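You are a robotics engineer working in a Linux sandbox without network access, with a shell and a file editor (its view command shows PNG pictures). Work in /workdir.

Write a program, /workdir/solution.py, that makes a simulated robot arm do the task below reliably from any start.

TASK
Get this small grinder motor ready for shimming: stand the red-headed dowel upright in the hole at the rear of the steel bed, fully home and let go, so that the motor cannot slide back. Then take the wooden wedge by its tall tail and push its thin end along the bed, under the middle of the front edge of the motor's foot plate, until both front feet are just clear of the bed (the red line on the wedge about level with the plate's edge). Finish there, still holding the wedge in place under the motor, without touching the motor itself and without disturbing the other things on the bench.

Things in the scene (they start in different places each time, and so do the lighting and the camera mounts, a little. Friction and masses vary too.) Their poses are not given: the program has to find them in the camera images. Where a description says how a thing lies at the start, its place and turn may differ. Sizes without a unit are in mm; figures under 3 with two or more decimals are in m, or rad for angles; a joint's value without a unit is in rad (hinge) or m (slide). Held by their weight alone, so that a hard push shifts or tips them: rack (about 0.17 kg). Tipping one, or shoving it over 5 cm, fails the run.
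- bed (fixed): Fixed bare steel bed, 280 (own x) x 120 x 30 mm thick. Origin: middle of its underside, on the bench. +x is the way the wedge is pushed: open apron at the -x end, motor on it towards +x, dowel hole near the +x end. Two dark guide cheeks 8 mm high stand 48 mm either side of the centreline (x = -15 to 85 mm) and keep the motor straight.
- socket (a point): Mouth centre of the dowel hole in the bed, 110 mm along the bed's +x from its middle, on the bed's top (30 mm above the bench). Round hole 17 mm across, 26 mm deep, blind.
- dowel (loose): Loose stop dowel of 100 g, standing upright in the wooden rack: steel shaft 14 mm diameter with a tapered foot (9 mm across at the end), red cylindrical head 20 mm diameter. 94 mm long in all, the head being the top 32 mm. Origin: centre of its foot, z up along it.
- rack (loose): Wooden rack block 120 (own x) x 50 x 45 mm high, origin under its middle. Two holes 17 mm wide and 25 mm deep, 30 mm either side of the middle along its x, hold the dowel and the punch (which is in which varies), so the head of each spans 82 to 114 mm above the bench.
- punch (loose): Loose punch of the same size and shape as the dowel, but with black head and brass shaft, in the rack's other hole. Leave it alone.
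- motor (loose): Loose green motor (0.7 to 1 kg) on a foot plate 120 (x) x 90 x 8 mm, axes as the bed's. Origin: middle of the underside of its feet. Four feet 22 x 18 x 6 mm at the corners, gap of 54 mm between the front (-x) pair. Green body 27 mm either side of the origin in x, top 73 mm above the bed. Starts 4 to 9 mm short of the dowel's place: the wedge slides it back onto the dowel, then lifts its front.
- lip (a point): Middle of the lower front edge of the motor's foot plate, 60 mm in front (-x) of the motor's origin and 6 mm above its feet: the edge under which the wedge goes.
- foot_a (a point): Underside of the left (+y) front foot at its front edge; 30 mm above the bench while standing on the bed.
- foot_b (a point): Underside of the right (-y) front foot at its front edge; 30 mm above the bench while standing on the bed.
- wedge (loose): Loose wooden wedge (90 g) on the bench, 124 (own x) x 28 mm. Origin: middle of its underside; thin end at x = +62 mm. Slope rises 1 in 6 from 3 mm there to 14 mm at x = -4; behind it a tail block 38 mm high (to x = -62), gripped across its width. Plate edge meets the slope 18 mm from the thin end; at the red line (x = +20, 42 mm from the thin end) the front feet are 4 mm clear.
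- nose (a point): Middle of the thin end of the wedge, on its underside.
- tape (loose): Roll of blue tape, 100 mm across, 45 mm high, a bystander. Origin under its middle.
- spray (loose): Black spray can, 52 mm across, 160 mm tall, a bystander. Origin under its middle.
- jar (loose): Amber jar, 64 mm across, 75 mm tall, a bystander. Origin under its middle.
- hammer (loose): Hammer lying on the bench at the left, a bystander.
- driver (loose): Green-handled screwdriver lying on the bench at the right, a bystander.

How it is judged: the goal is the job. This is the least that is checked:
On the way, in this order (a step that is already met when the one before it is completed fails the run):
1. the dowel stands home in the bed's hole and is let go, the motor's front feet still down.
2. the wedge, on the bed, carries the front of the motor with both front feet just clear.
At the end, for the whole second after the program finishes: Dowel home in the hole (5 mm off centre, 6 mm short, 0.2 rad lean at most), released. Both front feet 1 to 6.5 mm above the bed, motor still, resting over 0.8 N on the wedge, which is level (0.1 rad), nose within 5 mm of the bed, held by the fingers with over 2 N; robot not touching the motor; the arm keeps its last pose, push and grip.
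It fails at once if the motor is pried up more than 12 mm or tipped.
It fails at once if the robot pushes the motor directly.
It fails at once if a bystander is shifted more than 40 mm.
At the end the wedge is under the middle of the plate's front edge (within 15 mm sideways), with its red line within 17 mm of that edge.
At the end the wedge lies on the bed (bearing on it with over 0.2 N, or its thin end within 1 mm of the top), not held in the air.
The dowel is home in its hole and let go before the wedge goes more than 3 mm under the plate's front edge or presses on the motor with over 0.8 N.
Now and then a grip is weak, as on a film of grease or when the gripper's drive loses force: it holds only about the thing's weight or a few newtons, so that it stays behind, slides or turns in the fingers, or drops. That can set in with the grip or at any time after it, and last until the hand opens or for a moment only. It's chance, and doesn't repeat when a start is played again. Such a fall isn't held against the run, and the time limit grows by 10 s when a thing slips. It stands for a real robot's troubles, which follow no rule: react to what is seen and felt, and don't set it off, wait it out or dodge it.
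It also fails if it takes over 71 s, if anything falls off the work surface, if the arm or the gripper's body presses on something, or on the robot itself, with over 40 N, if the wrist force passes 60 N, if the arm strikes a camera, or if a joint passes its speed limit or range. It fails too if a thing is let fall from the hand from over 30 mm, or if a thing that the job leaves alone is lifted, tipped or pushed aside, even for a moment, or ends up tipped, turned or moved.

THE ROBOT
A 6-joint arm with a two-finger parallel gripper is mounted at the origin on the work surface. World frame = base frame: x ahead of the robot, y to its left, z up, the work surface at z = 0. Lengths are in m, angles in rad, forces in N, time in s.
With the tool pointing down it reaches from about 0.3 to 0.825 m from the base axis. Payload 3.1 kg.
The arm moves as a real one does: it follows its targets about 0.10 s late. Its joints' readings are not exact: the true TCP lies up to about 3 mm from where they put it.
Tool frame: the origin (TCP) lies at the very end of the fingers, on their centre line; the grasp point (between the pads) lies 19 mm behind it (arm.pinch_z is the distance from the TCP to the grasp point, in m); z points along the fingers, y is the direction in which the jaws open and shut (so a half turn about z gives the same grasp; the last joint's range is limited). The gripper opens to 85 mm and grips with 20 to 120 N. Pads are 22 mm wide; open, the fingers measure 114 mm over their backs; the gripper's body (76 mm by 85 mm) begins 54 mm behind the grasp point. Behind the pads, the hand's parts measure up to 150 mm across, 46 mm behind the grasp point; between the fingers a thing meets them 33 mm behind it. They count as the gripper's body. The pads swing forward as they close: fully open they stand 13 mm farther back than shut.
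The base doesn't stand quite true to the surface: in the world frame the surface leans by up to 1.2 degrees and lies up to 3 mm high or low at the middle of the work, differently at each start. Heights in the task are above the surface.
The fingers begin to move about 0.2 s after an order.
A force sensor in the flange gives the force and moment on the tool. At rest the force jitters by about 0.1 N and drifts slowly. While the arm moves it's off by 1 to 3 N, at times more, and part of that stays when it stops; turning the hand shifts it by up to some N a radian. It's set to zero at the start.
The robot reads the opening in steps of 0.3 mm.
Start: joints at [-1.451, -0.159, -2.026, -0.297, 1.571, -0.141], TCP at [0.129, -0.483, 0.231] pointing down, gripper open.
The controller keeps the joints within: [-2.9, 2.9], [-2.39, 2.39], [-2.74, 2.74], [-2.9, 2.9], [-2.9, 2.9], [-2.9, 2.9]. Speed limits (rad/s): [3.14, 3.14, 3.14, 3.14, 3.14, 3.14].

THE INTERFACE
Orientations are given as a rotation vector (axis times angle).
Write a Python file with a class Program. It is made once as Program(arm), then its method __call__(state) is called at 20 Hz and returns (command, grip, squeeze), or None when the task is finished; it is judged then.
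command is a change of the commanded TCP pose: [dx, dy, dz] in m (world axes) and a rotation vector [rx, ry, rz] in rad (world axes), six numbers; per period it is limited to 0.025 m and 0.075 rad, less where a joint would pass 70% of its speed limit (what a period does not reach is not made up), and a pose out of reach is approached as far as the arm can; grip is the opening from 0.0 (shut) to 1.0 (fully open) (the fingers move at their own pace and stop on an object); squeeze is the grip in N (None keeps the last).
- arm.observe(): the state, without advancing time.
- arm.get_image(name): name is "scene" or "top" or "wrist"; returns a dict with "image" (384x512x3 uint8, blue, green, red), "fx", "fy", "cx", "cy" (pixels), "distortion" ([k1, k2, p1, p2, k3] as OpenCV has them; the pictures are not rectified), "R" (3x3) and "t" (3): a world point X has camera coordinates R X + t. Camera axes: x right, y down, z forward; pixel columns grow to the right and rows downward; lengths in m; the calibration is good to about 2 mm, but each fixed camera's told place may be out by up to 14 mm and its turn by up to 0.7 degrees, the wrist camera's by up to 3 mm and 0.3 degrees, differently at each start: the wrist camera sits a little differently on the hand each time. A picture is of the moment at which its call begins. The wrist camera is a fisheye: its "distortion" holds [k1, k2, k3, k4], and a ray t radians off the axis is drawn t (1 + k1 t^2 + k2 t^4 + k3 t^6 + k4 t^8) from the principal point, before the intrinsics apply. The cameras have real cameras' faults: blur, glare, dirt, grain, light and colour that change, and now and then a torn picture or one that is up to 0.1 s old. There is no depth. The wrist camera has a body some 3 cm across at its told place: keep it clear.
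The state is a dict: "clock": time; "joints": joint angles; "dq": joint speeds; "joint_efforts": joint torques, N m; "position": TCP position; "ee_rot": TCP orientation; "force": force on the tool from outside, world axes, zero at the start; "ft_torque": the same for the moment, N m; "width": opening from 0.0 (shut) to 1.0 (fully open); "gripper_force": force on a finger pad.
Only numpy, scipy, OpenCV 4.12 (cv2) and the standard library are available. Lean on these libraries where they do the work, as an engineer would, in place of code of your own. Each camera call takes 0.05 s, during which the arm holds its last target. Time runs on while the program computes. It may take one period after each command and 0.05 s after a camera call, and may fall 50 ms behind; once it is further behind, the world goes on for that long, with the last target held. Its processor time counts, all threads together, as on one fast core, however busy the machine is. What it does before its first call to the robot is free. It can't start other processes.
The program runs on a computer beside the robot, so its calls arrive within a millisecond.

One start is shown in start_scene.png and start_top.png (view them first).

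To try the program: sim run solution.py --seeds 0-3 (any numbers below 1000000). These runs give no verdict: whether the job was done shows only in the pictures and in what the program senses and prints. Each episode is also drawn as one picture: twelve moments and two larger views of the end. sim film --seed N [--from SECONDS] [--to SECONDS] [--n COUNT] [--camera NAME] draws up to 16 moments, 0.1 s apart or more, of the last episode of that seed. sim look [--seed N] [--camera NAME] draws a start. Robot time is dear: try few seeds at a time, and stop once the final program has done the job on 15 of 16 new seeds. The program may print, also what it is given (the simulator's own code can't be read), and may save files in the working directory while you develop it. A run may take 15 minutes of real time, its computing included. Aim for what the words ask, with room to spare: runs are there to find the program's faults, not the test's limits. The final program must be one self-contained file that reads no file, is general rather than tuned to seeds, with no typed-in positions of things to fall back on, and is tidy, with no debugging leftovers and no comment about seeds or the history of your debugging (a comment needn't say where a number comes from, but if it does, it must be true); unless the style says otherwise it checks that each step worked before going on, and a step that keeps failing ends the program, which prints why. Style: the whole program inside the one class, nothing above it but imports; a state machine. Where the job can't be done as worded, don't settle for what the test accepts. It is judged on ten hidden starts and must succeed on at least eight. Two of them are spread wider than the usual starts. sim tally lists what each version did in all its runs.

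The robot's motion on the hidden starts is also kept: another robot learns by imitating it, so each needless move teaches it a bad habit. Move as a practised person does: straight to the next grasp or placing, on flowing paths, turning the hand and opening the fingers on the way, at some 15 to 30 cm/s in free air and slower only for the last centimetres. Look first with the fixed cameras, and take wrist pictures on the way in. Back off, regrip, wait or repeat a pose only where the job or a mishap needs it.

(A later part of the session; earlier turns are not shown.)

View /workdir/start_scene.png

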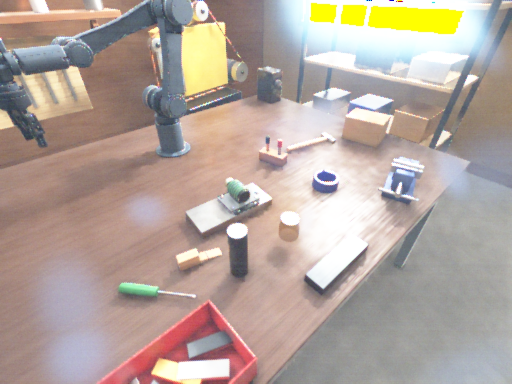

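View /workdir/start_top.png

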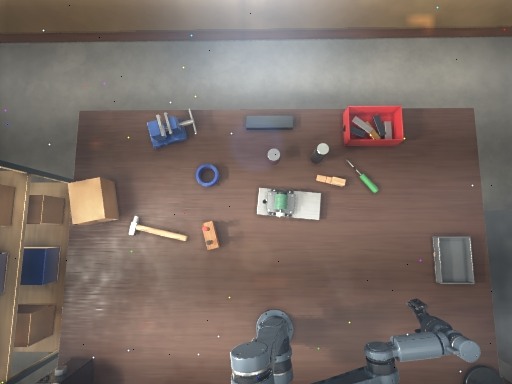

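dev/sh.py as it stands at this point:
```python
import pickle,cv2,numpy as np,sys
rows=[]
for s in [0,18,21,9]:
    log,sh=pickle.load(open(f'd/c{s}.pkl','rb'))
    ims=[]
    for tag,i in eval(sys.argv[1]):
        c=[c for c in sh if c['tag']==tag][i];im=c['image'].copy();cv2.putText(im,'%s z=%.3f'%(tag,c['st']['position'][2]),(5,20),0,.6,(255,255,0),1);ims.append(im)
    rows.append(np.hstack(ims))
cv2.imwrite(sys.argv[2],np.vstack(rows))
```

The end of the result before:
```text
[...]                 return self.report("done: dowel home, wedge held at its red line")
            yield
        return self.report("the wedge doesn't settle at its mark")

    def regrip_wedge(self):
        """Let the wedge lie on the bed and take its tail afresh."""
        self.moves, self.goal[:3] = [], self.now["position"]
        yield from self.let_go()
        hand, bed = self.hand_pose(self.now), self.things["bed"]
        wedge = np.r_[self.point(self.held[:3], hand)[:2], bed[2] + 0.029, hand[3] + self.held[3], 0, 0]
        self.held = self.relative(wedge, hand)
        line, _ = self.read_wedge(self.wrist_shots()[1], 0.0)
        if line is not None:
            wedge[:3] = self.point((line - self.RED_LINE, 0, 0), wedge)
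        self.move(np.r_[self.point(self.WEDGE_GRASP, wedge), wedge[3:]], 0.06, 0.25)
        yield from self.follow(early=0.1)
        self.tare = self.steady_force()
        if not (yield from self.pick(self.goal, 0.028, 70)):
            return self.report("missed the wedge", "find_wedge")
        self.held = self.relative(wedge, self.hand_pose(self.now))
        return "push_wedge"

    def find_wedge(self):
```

```bash
cd /workdir && md5sum solution.py; for r in 200-207 208-215; do sim run solution.py --seeds $r | sed 's/peaks (forces.*limit)//' | grep -v printed; done
```

```text
78202b89b85ab1f1e7ea983a1186c75b  solution.py
seed 200: ran (20.82 s, 0.23 s of it while the program computed)
  : {'wrist_N': 9.33, 'joint_speed': 0.51}
    19.5 s, push_wedge: done: dowel home, wedge held at its red line
seed 201: ran (21.52 s, 0.23 s of it while the program computed)
  : {'wrist_N': 9.23, 'joint_speed': 0.52}
    20.2 s, push_wedge: done: dowel home, wedge held at its red line
seed 202: ran (20.72 s, 0.22 s of it while the program computed)
  : {'wrist_N': 11.5, 'joint_speed': 0.55}
    19.4 s, push_wedge: done: dowel home, wedge held at its red line
seed 203: ran (20.72 s, 0.23 s of it while the program computed)
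  : {'wrist_N': 10.22, 'joint_speed': 0.52}
    19.4 s, push_wedge: done: dowel home, wedge held at its red line
seed 204: ran (20.51 s, 0.26 s of it while the program computed)
  : {'wrist_N': 7.38, 'joint_speed': 0.47}
    19.2 s, push_wedge: done: dowel home, wedge held at its red line
seed 205: ran (20.02 s, 0.23 s of it while the program computed)
  : {'wrist_N': 9.25, 'joint_speed': 0.49}
    18.7 s, push_wedge: done: dowel home, wedge held at its red line
seed 206: ran (21.08 s, 0.18 s of it while the program computed)
  : {'wrist_N': 8.22, 'joint_speed': 0.32}
    19.8 s, push_wedge: done: dowel home, wedge held at its red line
seed 207: ran (22.31 s, 0.21 s of it while the program computed)
  : {'wrist_N': 8.94, 'joint_speed': 0.48}
    21.0 s, push_wedge: done: dowel home, wedge held at its red line
seed 200 drawn, picture: /workdir/pics/film_169_200.png
seed 201 drawn, picture: /workdir/pics/film_169_201.png
seed 202 drawn, picture: /workdir/pics/film_169_202.png
seed 203 drawn, picture: /workdir/pics/film_169_203.png
seed 204 drawn, picture: /workdir/pics/film_169_204.png
seed 205 drawn, picture: /workdir/pics/film_169_205.png
seed 206 drawn, picture: /workdir/pics/film_169_206.png
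seed 207 drawn, picture: /workdir/pics/film_169_207.png
8 run
seed 208: ran (20.56 s, 0.21 s of it while the program computed)
  : {'wrist_N': 8.2, 'joint_speed': 0.49}
    19.3 s, push_wedge: done: dowel home, wedge held at its red line
seed 209: ran (19.66 s, 0.21 s of it while the program computed)
  : {'wrist_N': 10.55, 'joint_speed': 0.49}
    18.4 s, push_wedge: done: dowel home, wedge held at its red line
seed 210: ran (21.46 s, 0.21 s of it while the program computed)
  : {'wrist_N': 9.92, 'joint_speed': 0.51}
    20.2 s, push_wedge: done: dowel home, wedge held at its red line
seed 211: ran (20.41 s, 0.21 s of it while the program computed)
  : {'wrist_N': 9.74, 'joint_speed': 0.47}
    19.1 s, push_wedge: done: dowel home, wedge held at its red line
seed 212: ran (22.17 s, 0.23 s of it while the program computed)
  : {'wrist_N': 6.35, 'joint_speed': 0.48}
    20.9 s, push_wedge: done: dowel home, wedge held at its red line
seed 213: ran (20.57 s, 0.22 s of it while the program computed)
  : {'wrist_N': 5.79, 'joint_speed': 0.44}
    19.3 s, push_wedge: done: dowel home, wedge held at its red line
seed 214: ran (21.51 s, 0.21 s of it while the program computed)
  : {'wrist_N': 9.8, 'joint_speed': 0.39}
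    20.2 s, push_wedge: done: dowel home, wedge held at its red line
seed 215: ran (21.21 s, 0.21 s of it while the program computed)
  : {'wrist_N': 9.85, 'joint_speed': 0.45}
    19.9 s, push_wedge: done: dowel home, wedge held at its red line
seed 208 drawn, picture: /workdir/pics/film_177_208.png
seed 209 drawn, picture: /workdir/pics/film_177_209.png
seed 210 drawn, picture: /workdir/pics/film_177_210.png
seed 211 drawn, picture: /workdir/pics/film_177_211.png
seed 212 drawn, picture: /workdir/pics/film_177_212.png
seed 213 drawn, picture: /workdir/pics/film_177_213.png
seed 214 drawn, picture: /workdir/pics/film_177_214.png
seed 215 drawn, picture: /workdir/pics/film_177_215.png
8 run
```

```bash
cd /workdir && python3 - <<'E'
import cv2,glob,numpy as np
W=[];T=[];S=[]
for s in range(200,216):
    im=cv2.imread(glob.glob(f'pics/film_1[67]*_{s}.png')[0])
    def lab(a): a=np.ascontiguousarray(a);cv2.putText(a,str(s),(4,18),0,.6,(255,255,0),2);return a
    W.append(lab(cv2.resize(im[740:1010,110:410],None,fx=1.4,fy=1.4,interpolation=cv2.INTER_CUBIC)))
    T.append(lab(cv2.resize((255*(im[800:1000,720:1060]/255)**.8).astype('u1'),None,fx=1.4,fy=1.4,interpolation=cv2.INTER_CUBIC)))
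    f=lambda a:cv2.resize((255*(a[60:210,40:260]/255)**.75).astype('u1'),None,fx=1.1,fy=1.1,interpolation=cv2.INTER_CUBIC)
    S.append(lab(np.hstack([f(im[:225,:300]),f(im[450:675,900:1200])])))
for n,L in (('w',W),('t',T),('s',S)): cv2.imwrite(f'pics/fin_{n}.png',np.vstack([np.hstack(L[i:i+4]) for i in range(0,16,4)]))
E
sim tally | tail -12; md5sum solution.py; grep -n -i -E "seed|debug|open\(|print\(" solution.py
```

View /workdir/pics/fin_w.png

View /workdir/pics/fin_t.png

View /workdir/pics/fin_s.png

```text
version 21, dev/run.py: 1 runs, on seeds 22; peak wrist force 12 N, highest fall 0 mm, largest shift of a thing to be left alone 6 mm
version 22, dev/run.py: 1 runs, on seeds 5; peak wrist force 14 N, highest fall 66 mm, largest shift of a thing to be left alone 5 mm
version 23, dev/run.py: 3 runs, on seeds 49-51; peak wrist force 12 N, highest fall 0 mm, largest shift of a thing to be left alone 6 mm
version 24, solution.py: 16 runs, on seeds 100-115; peak wrist force 13 N, highest fall 0 mm, largest shift of a thing to be left alone 6 mm
version 25, dev/run.py: 4 runs, on seeds 111-112,114-115; peak wrist force 16 N, highest fall 1 mm, largest shift of a thing to be left alone 8 mm
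version 26, dev/run.py: 1 runs, on seeds 114; peak wrist force 13 N, highest fall 0 mm, largest shift of a thing to be left alone 5 mm
version 27, dev/run.py: 1 runs, on seeds 114; peak wrist force 13 N, highest fall 0 mm, largest shift of a thing to be left alone 5 mm
version 28, dev/run.py: 1 runs, on seeds 115; peak wrist force 30 N, highest fall 0 mm, largest shift of a thing to be left alone 5 mm
version 29, dev/run.py: 1 runs, on seeds 115; peak wrist force 11 N, highest fall 0 mm, largest shift of a thing to be left alone 5 mm
version 30, dev/run.py: 1 runs, on seeds 115; peak wrist force 28 N, highest fall 2 mm, largest shift of a thing to be left alone 5 mm
version 31, dev/run.py: 1 runs, on seeds 22; peak wrist force 14 N, highest fall 0 mm, largest shift of a thing to be left alone 6 mm
version 32, solution.py as it stands: 16 runs, on seeds 200-215; peak wrist force 12 N, highest fall 0 mm, largest shift of a thing to be left alone 6 mm
78202b89b85ab1f1e7ea983a1186c75b  solution.py
92:        print(f"{self.now['clock']:.1f} s, {self.state}: {text}")
```

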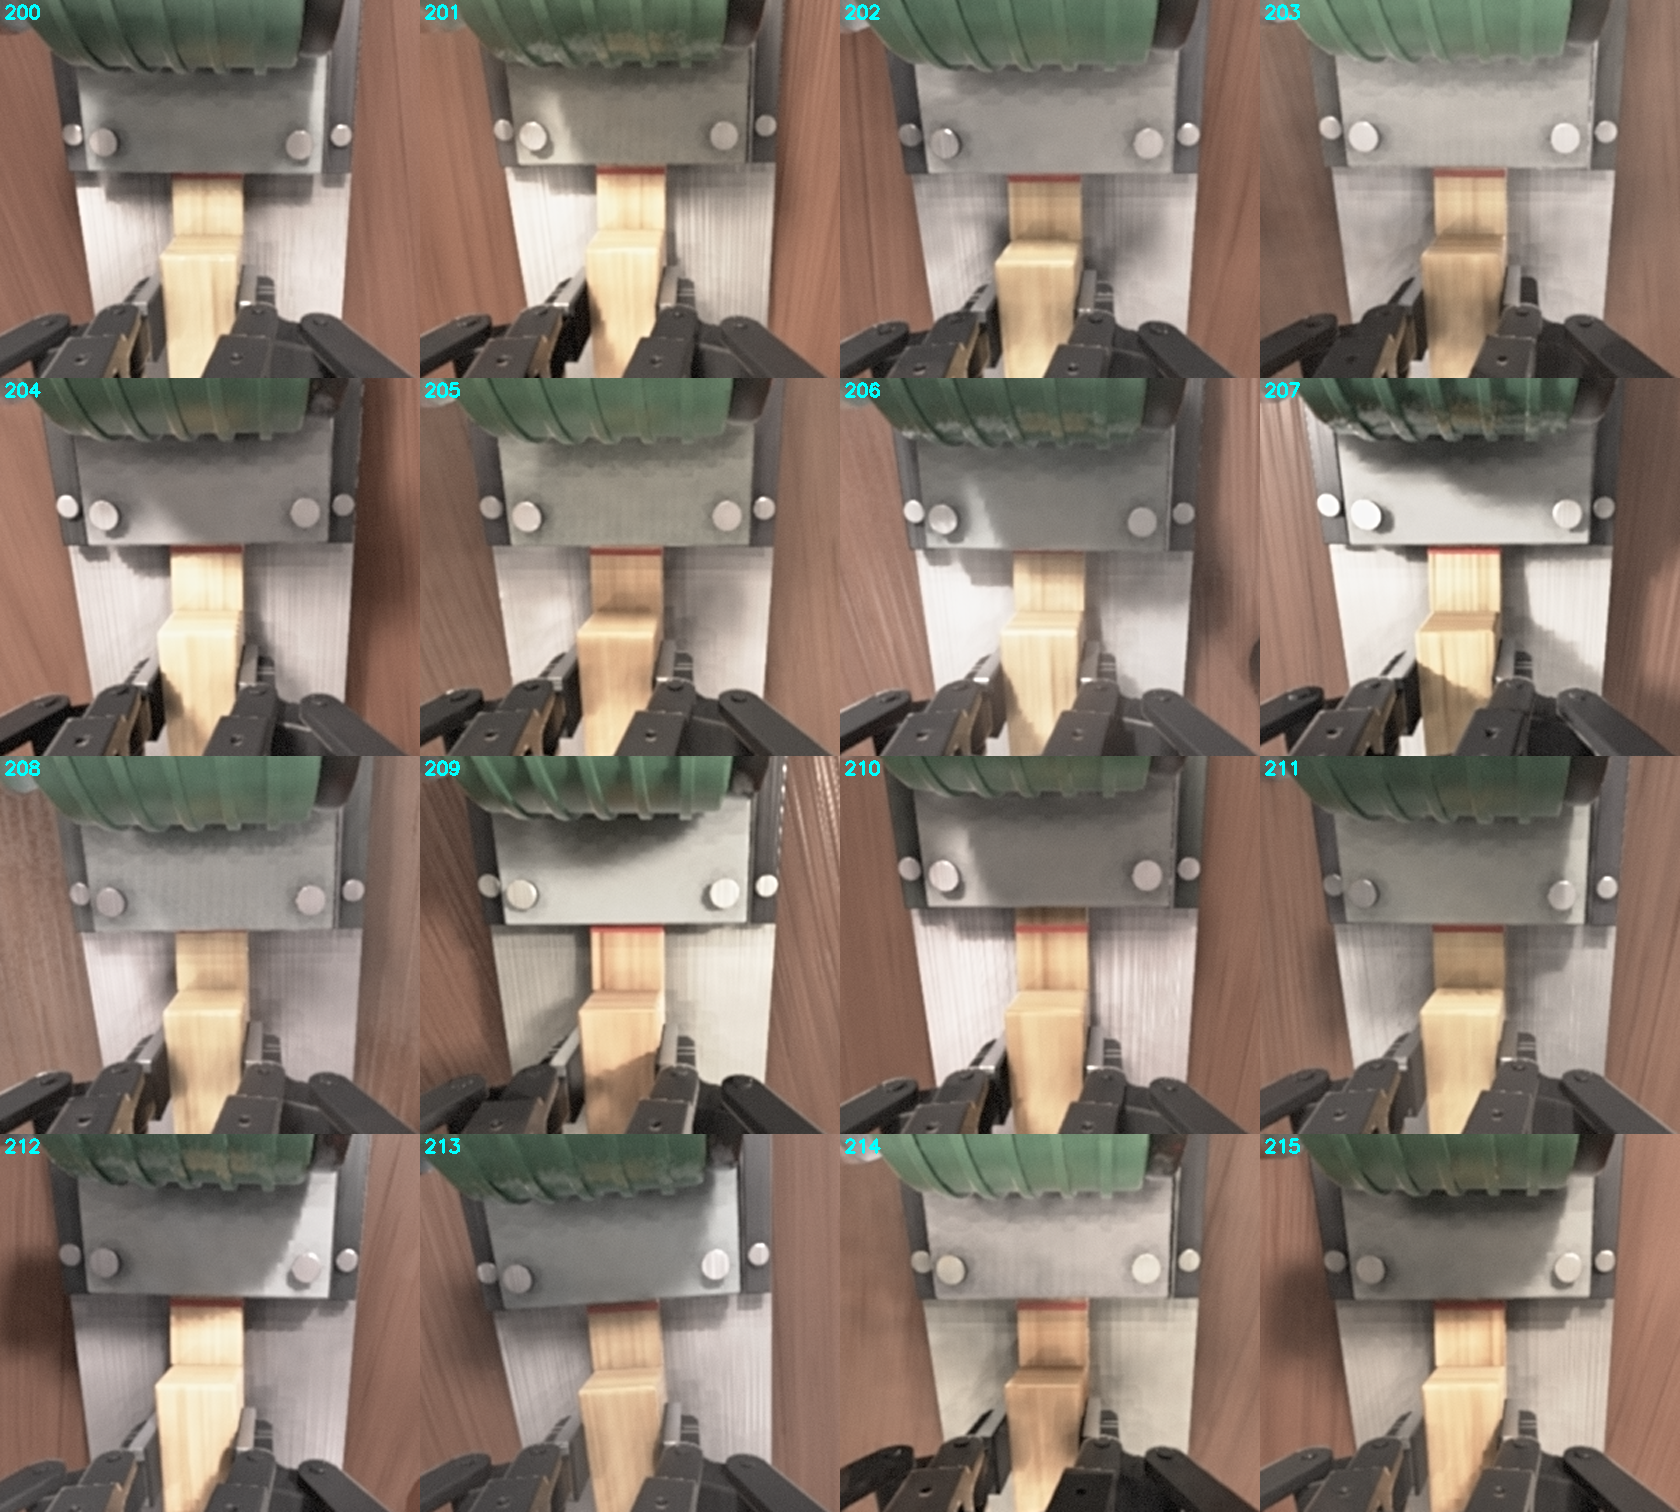

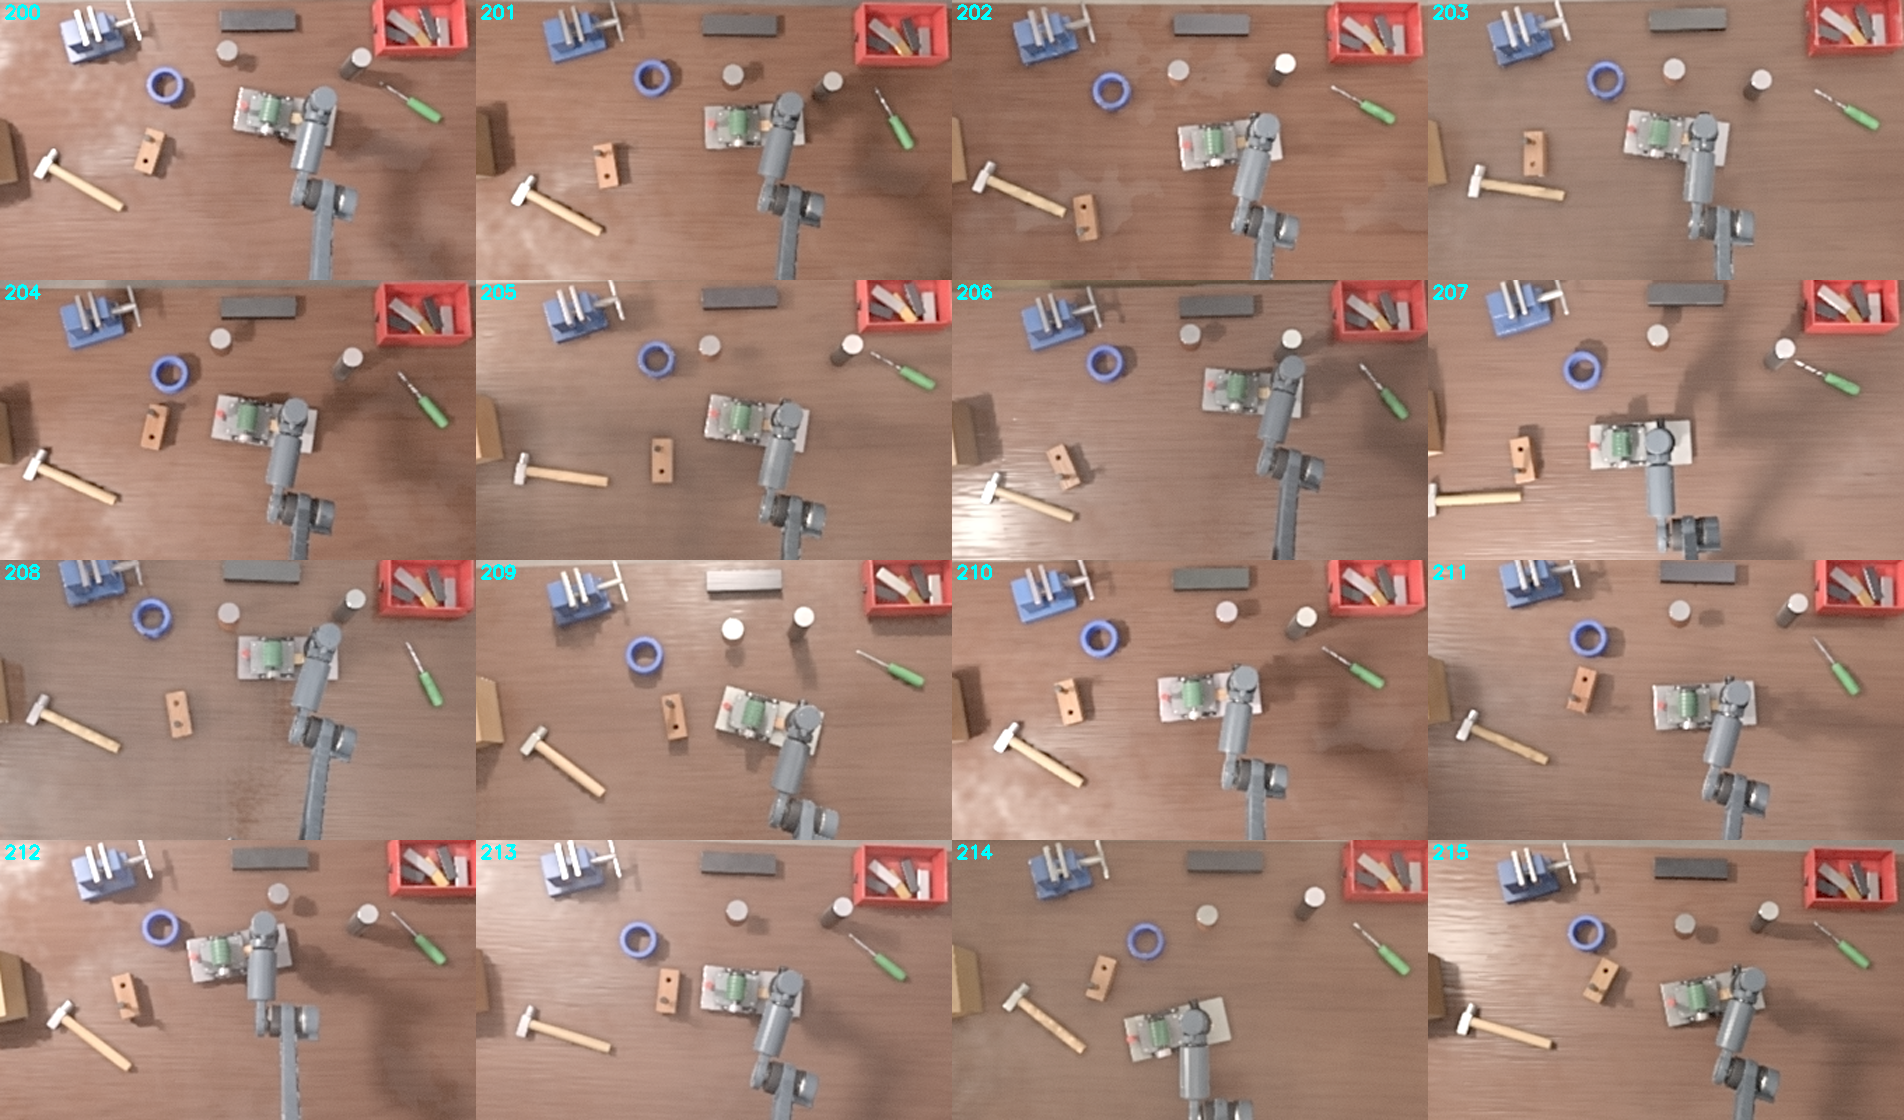

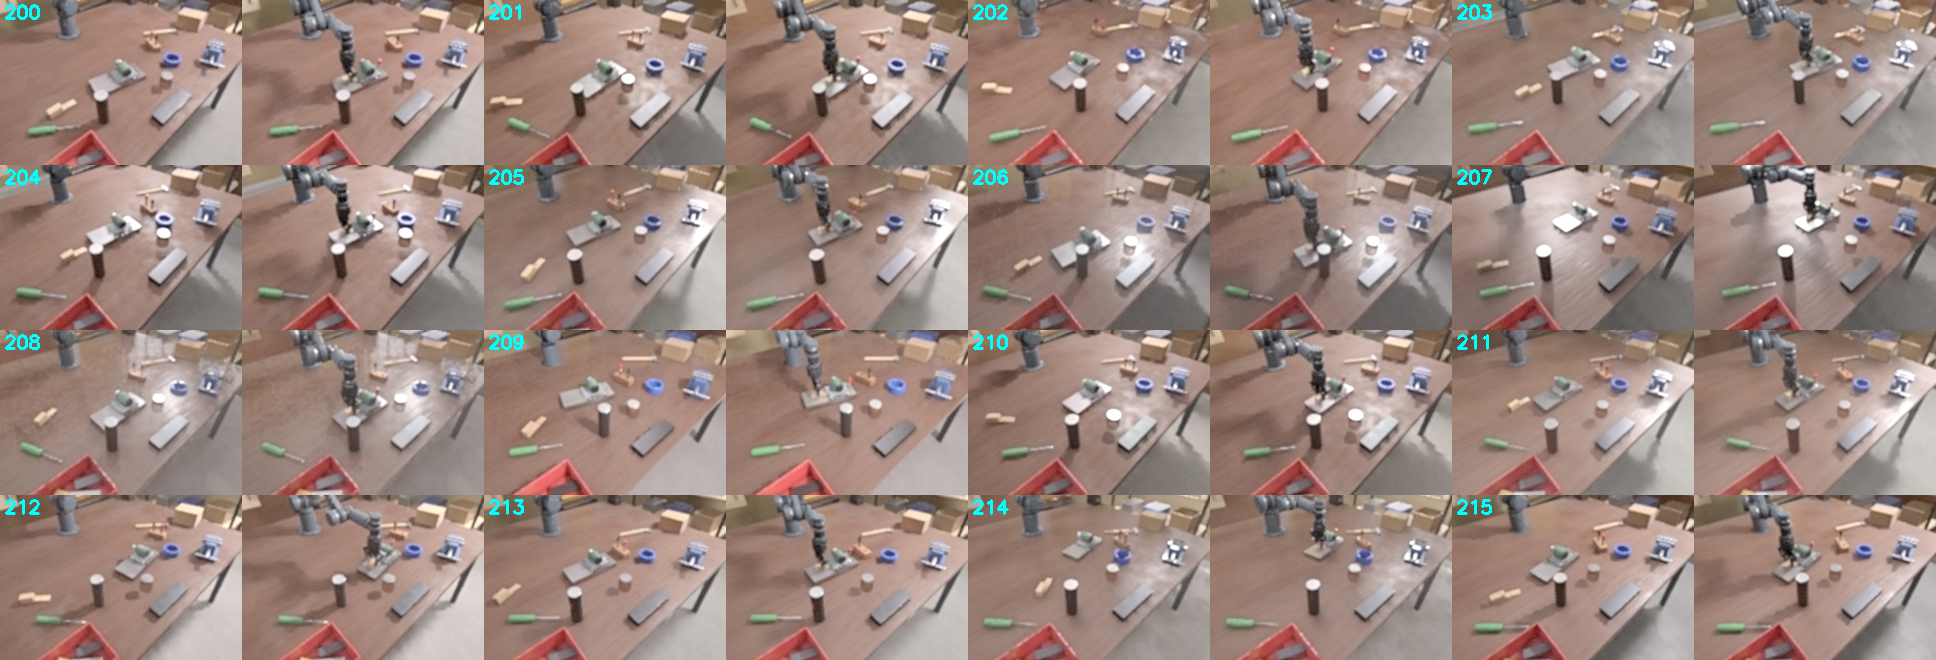

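```bash
cd /workdir && sim tally | head -24; cat > dev/sh.py <<'E'
import pickle,numpy as np,sys
np.set_printoptions(precision=1,suppress=True,linewidth=200)
for sd in (112,22):
    log,shots,things=pickle.load(open(f'd/r{sd}.pkl','rb'))
    for c in shots:
        for n in c['notes']:
            if n[0]=='rack top': print(sd,'%.1f'%c['st']['clock'],'q%.2f'%n[2],n[3][:3]*1e3,'%.1f'%np.degrees(n[3][3]))
E
python3 dev/sh.py
```

```text
versions 1-20: 130 runs
version 21, dev/run.py: 1 runs, on seeds 22; peak wrist force 12 N, highest fall 0 mm, largest shift of a thing to be left alone 6 mm
version 22, dev/run.py: 1 runs, on seeds 5; peak wrist force 14 N, highest fall 66 mm, largest shift of a thing to be left alone 5 mm
version 23, dev/run.py: 3 runs, on seeds 49-51; peak wrist force 12 N, highest fall 0 mm, largest shift of a thing to be left alone 6 mm
version 24, solution.py: 16 runs, on seeds 100-115; peak wrist force 13 N, highest fall 0 mm, largest shift of a thing to be left alone 6 mm
version 25, dev/run.py: 4 runs, on seeds 111-112,114-115; peak wrist force 16 N, highest fall 1 mm, largest shift of a thing to be left alone 8 mm
version 26, dev/run.py: 1 runs, on seeds 114; peak wrist force 13 N, highest fall 0 mm, largest shift of a thing to be left alone 5 mm
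version 27, dev/run.py: 1 runs, on seeds 114; peak wrist force 13 N, highest fall 0 mm, largest shift of a thing to be left alone 5 mm
version 28, dev/run.py: 1 runs, on seeds 115; peak wrist force 30 N, highest fall 0 mm, largest shift of a thing to be left alone 5 mm
version 29, dev/run.py: 1 runs, on seeds 115; peak wrist force 11 N, highest fall 0 mm, largest shift of a thing to be left alone 5 mm
version 30, dev/run.py: 1 runs, on seeds 115; peak wrist force 28 N, highest fall 2 mm, largest shift of a thing to be left alone 5 mm
version 31, dev/run.py: 1 runs, on seeds 22; peak wrist force 14 N, highest fall 0 mm, largest shift of a thing to be left alone 6 mm
version 32, solution.py as it stands: 16 runs, on seeds 200-215; peak wrist force 12 N, highest fall 0 mm, largest shift of a thing to be left alone 6 mm
112 4.2 q0.79 [543.6 364.5  -0.9] 13.9
112 4.5 q0.71 [544.7 364.2   0.4] 13.6
112 4.7 q0.88 [544.1 364.8  -3. ] 12.7
112 7.8 q0.91 [544.4 364.1  -4.2] 12.4
112 8.0 q0.93 [544.2 364.3  -4.4] 12.3
22 4.1 q0.83 [587.3 378.1  -2.1] 161.6
22 4.3 q0.85 [587.7 378.5  -2.5] 160.9
22 4.6 q0.92 [587.6 378.3  -3.3] 160.6
22 7.9 q0.93 [587.5 378.2  -5.3] 160.7
22 8.1 q0.95 [587.7 378.2  -4.8] 160.7
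```

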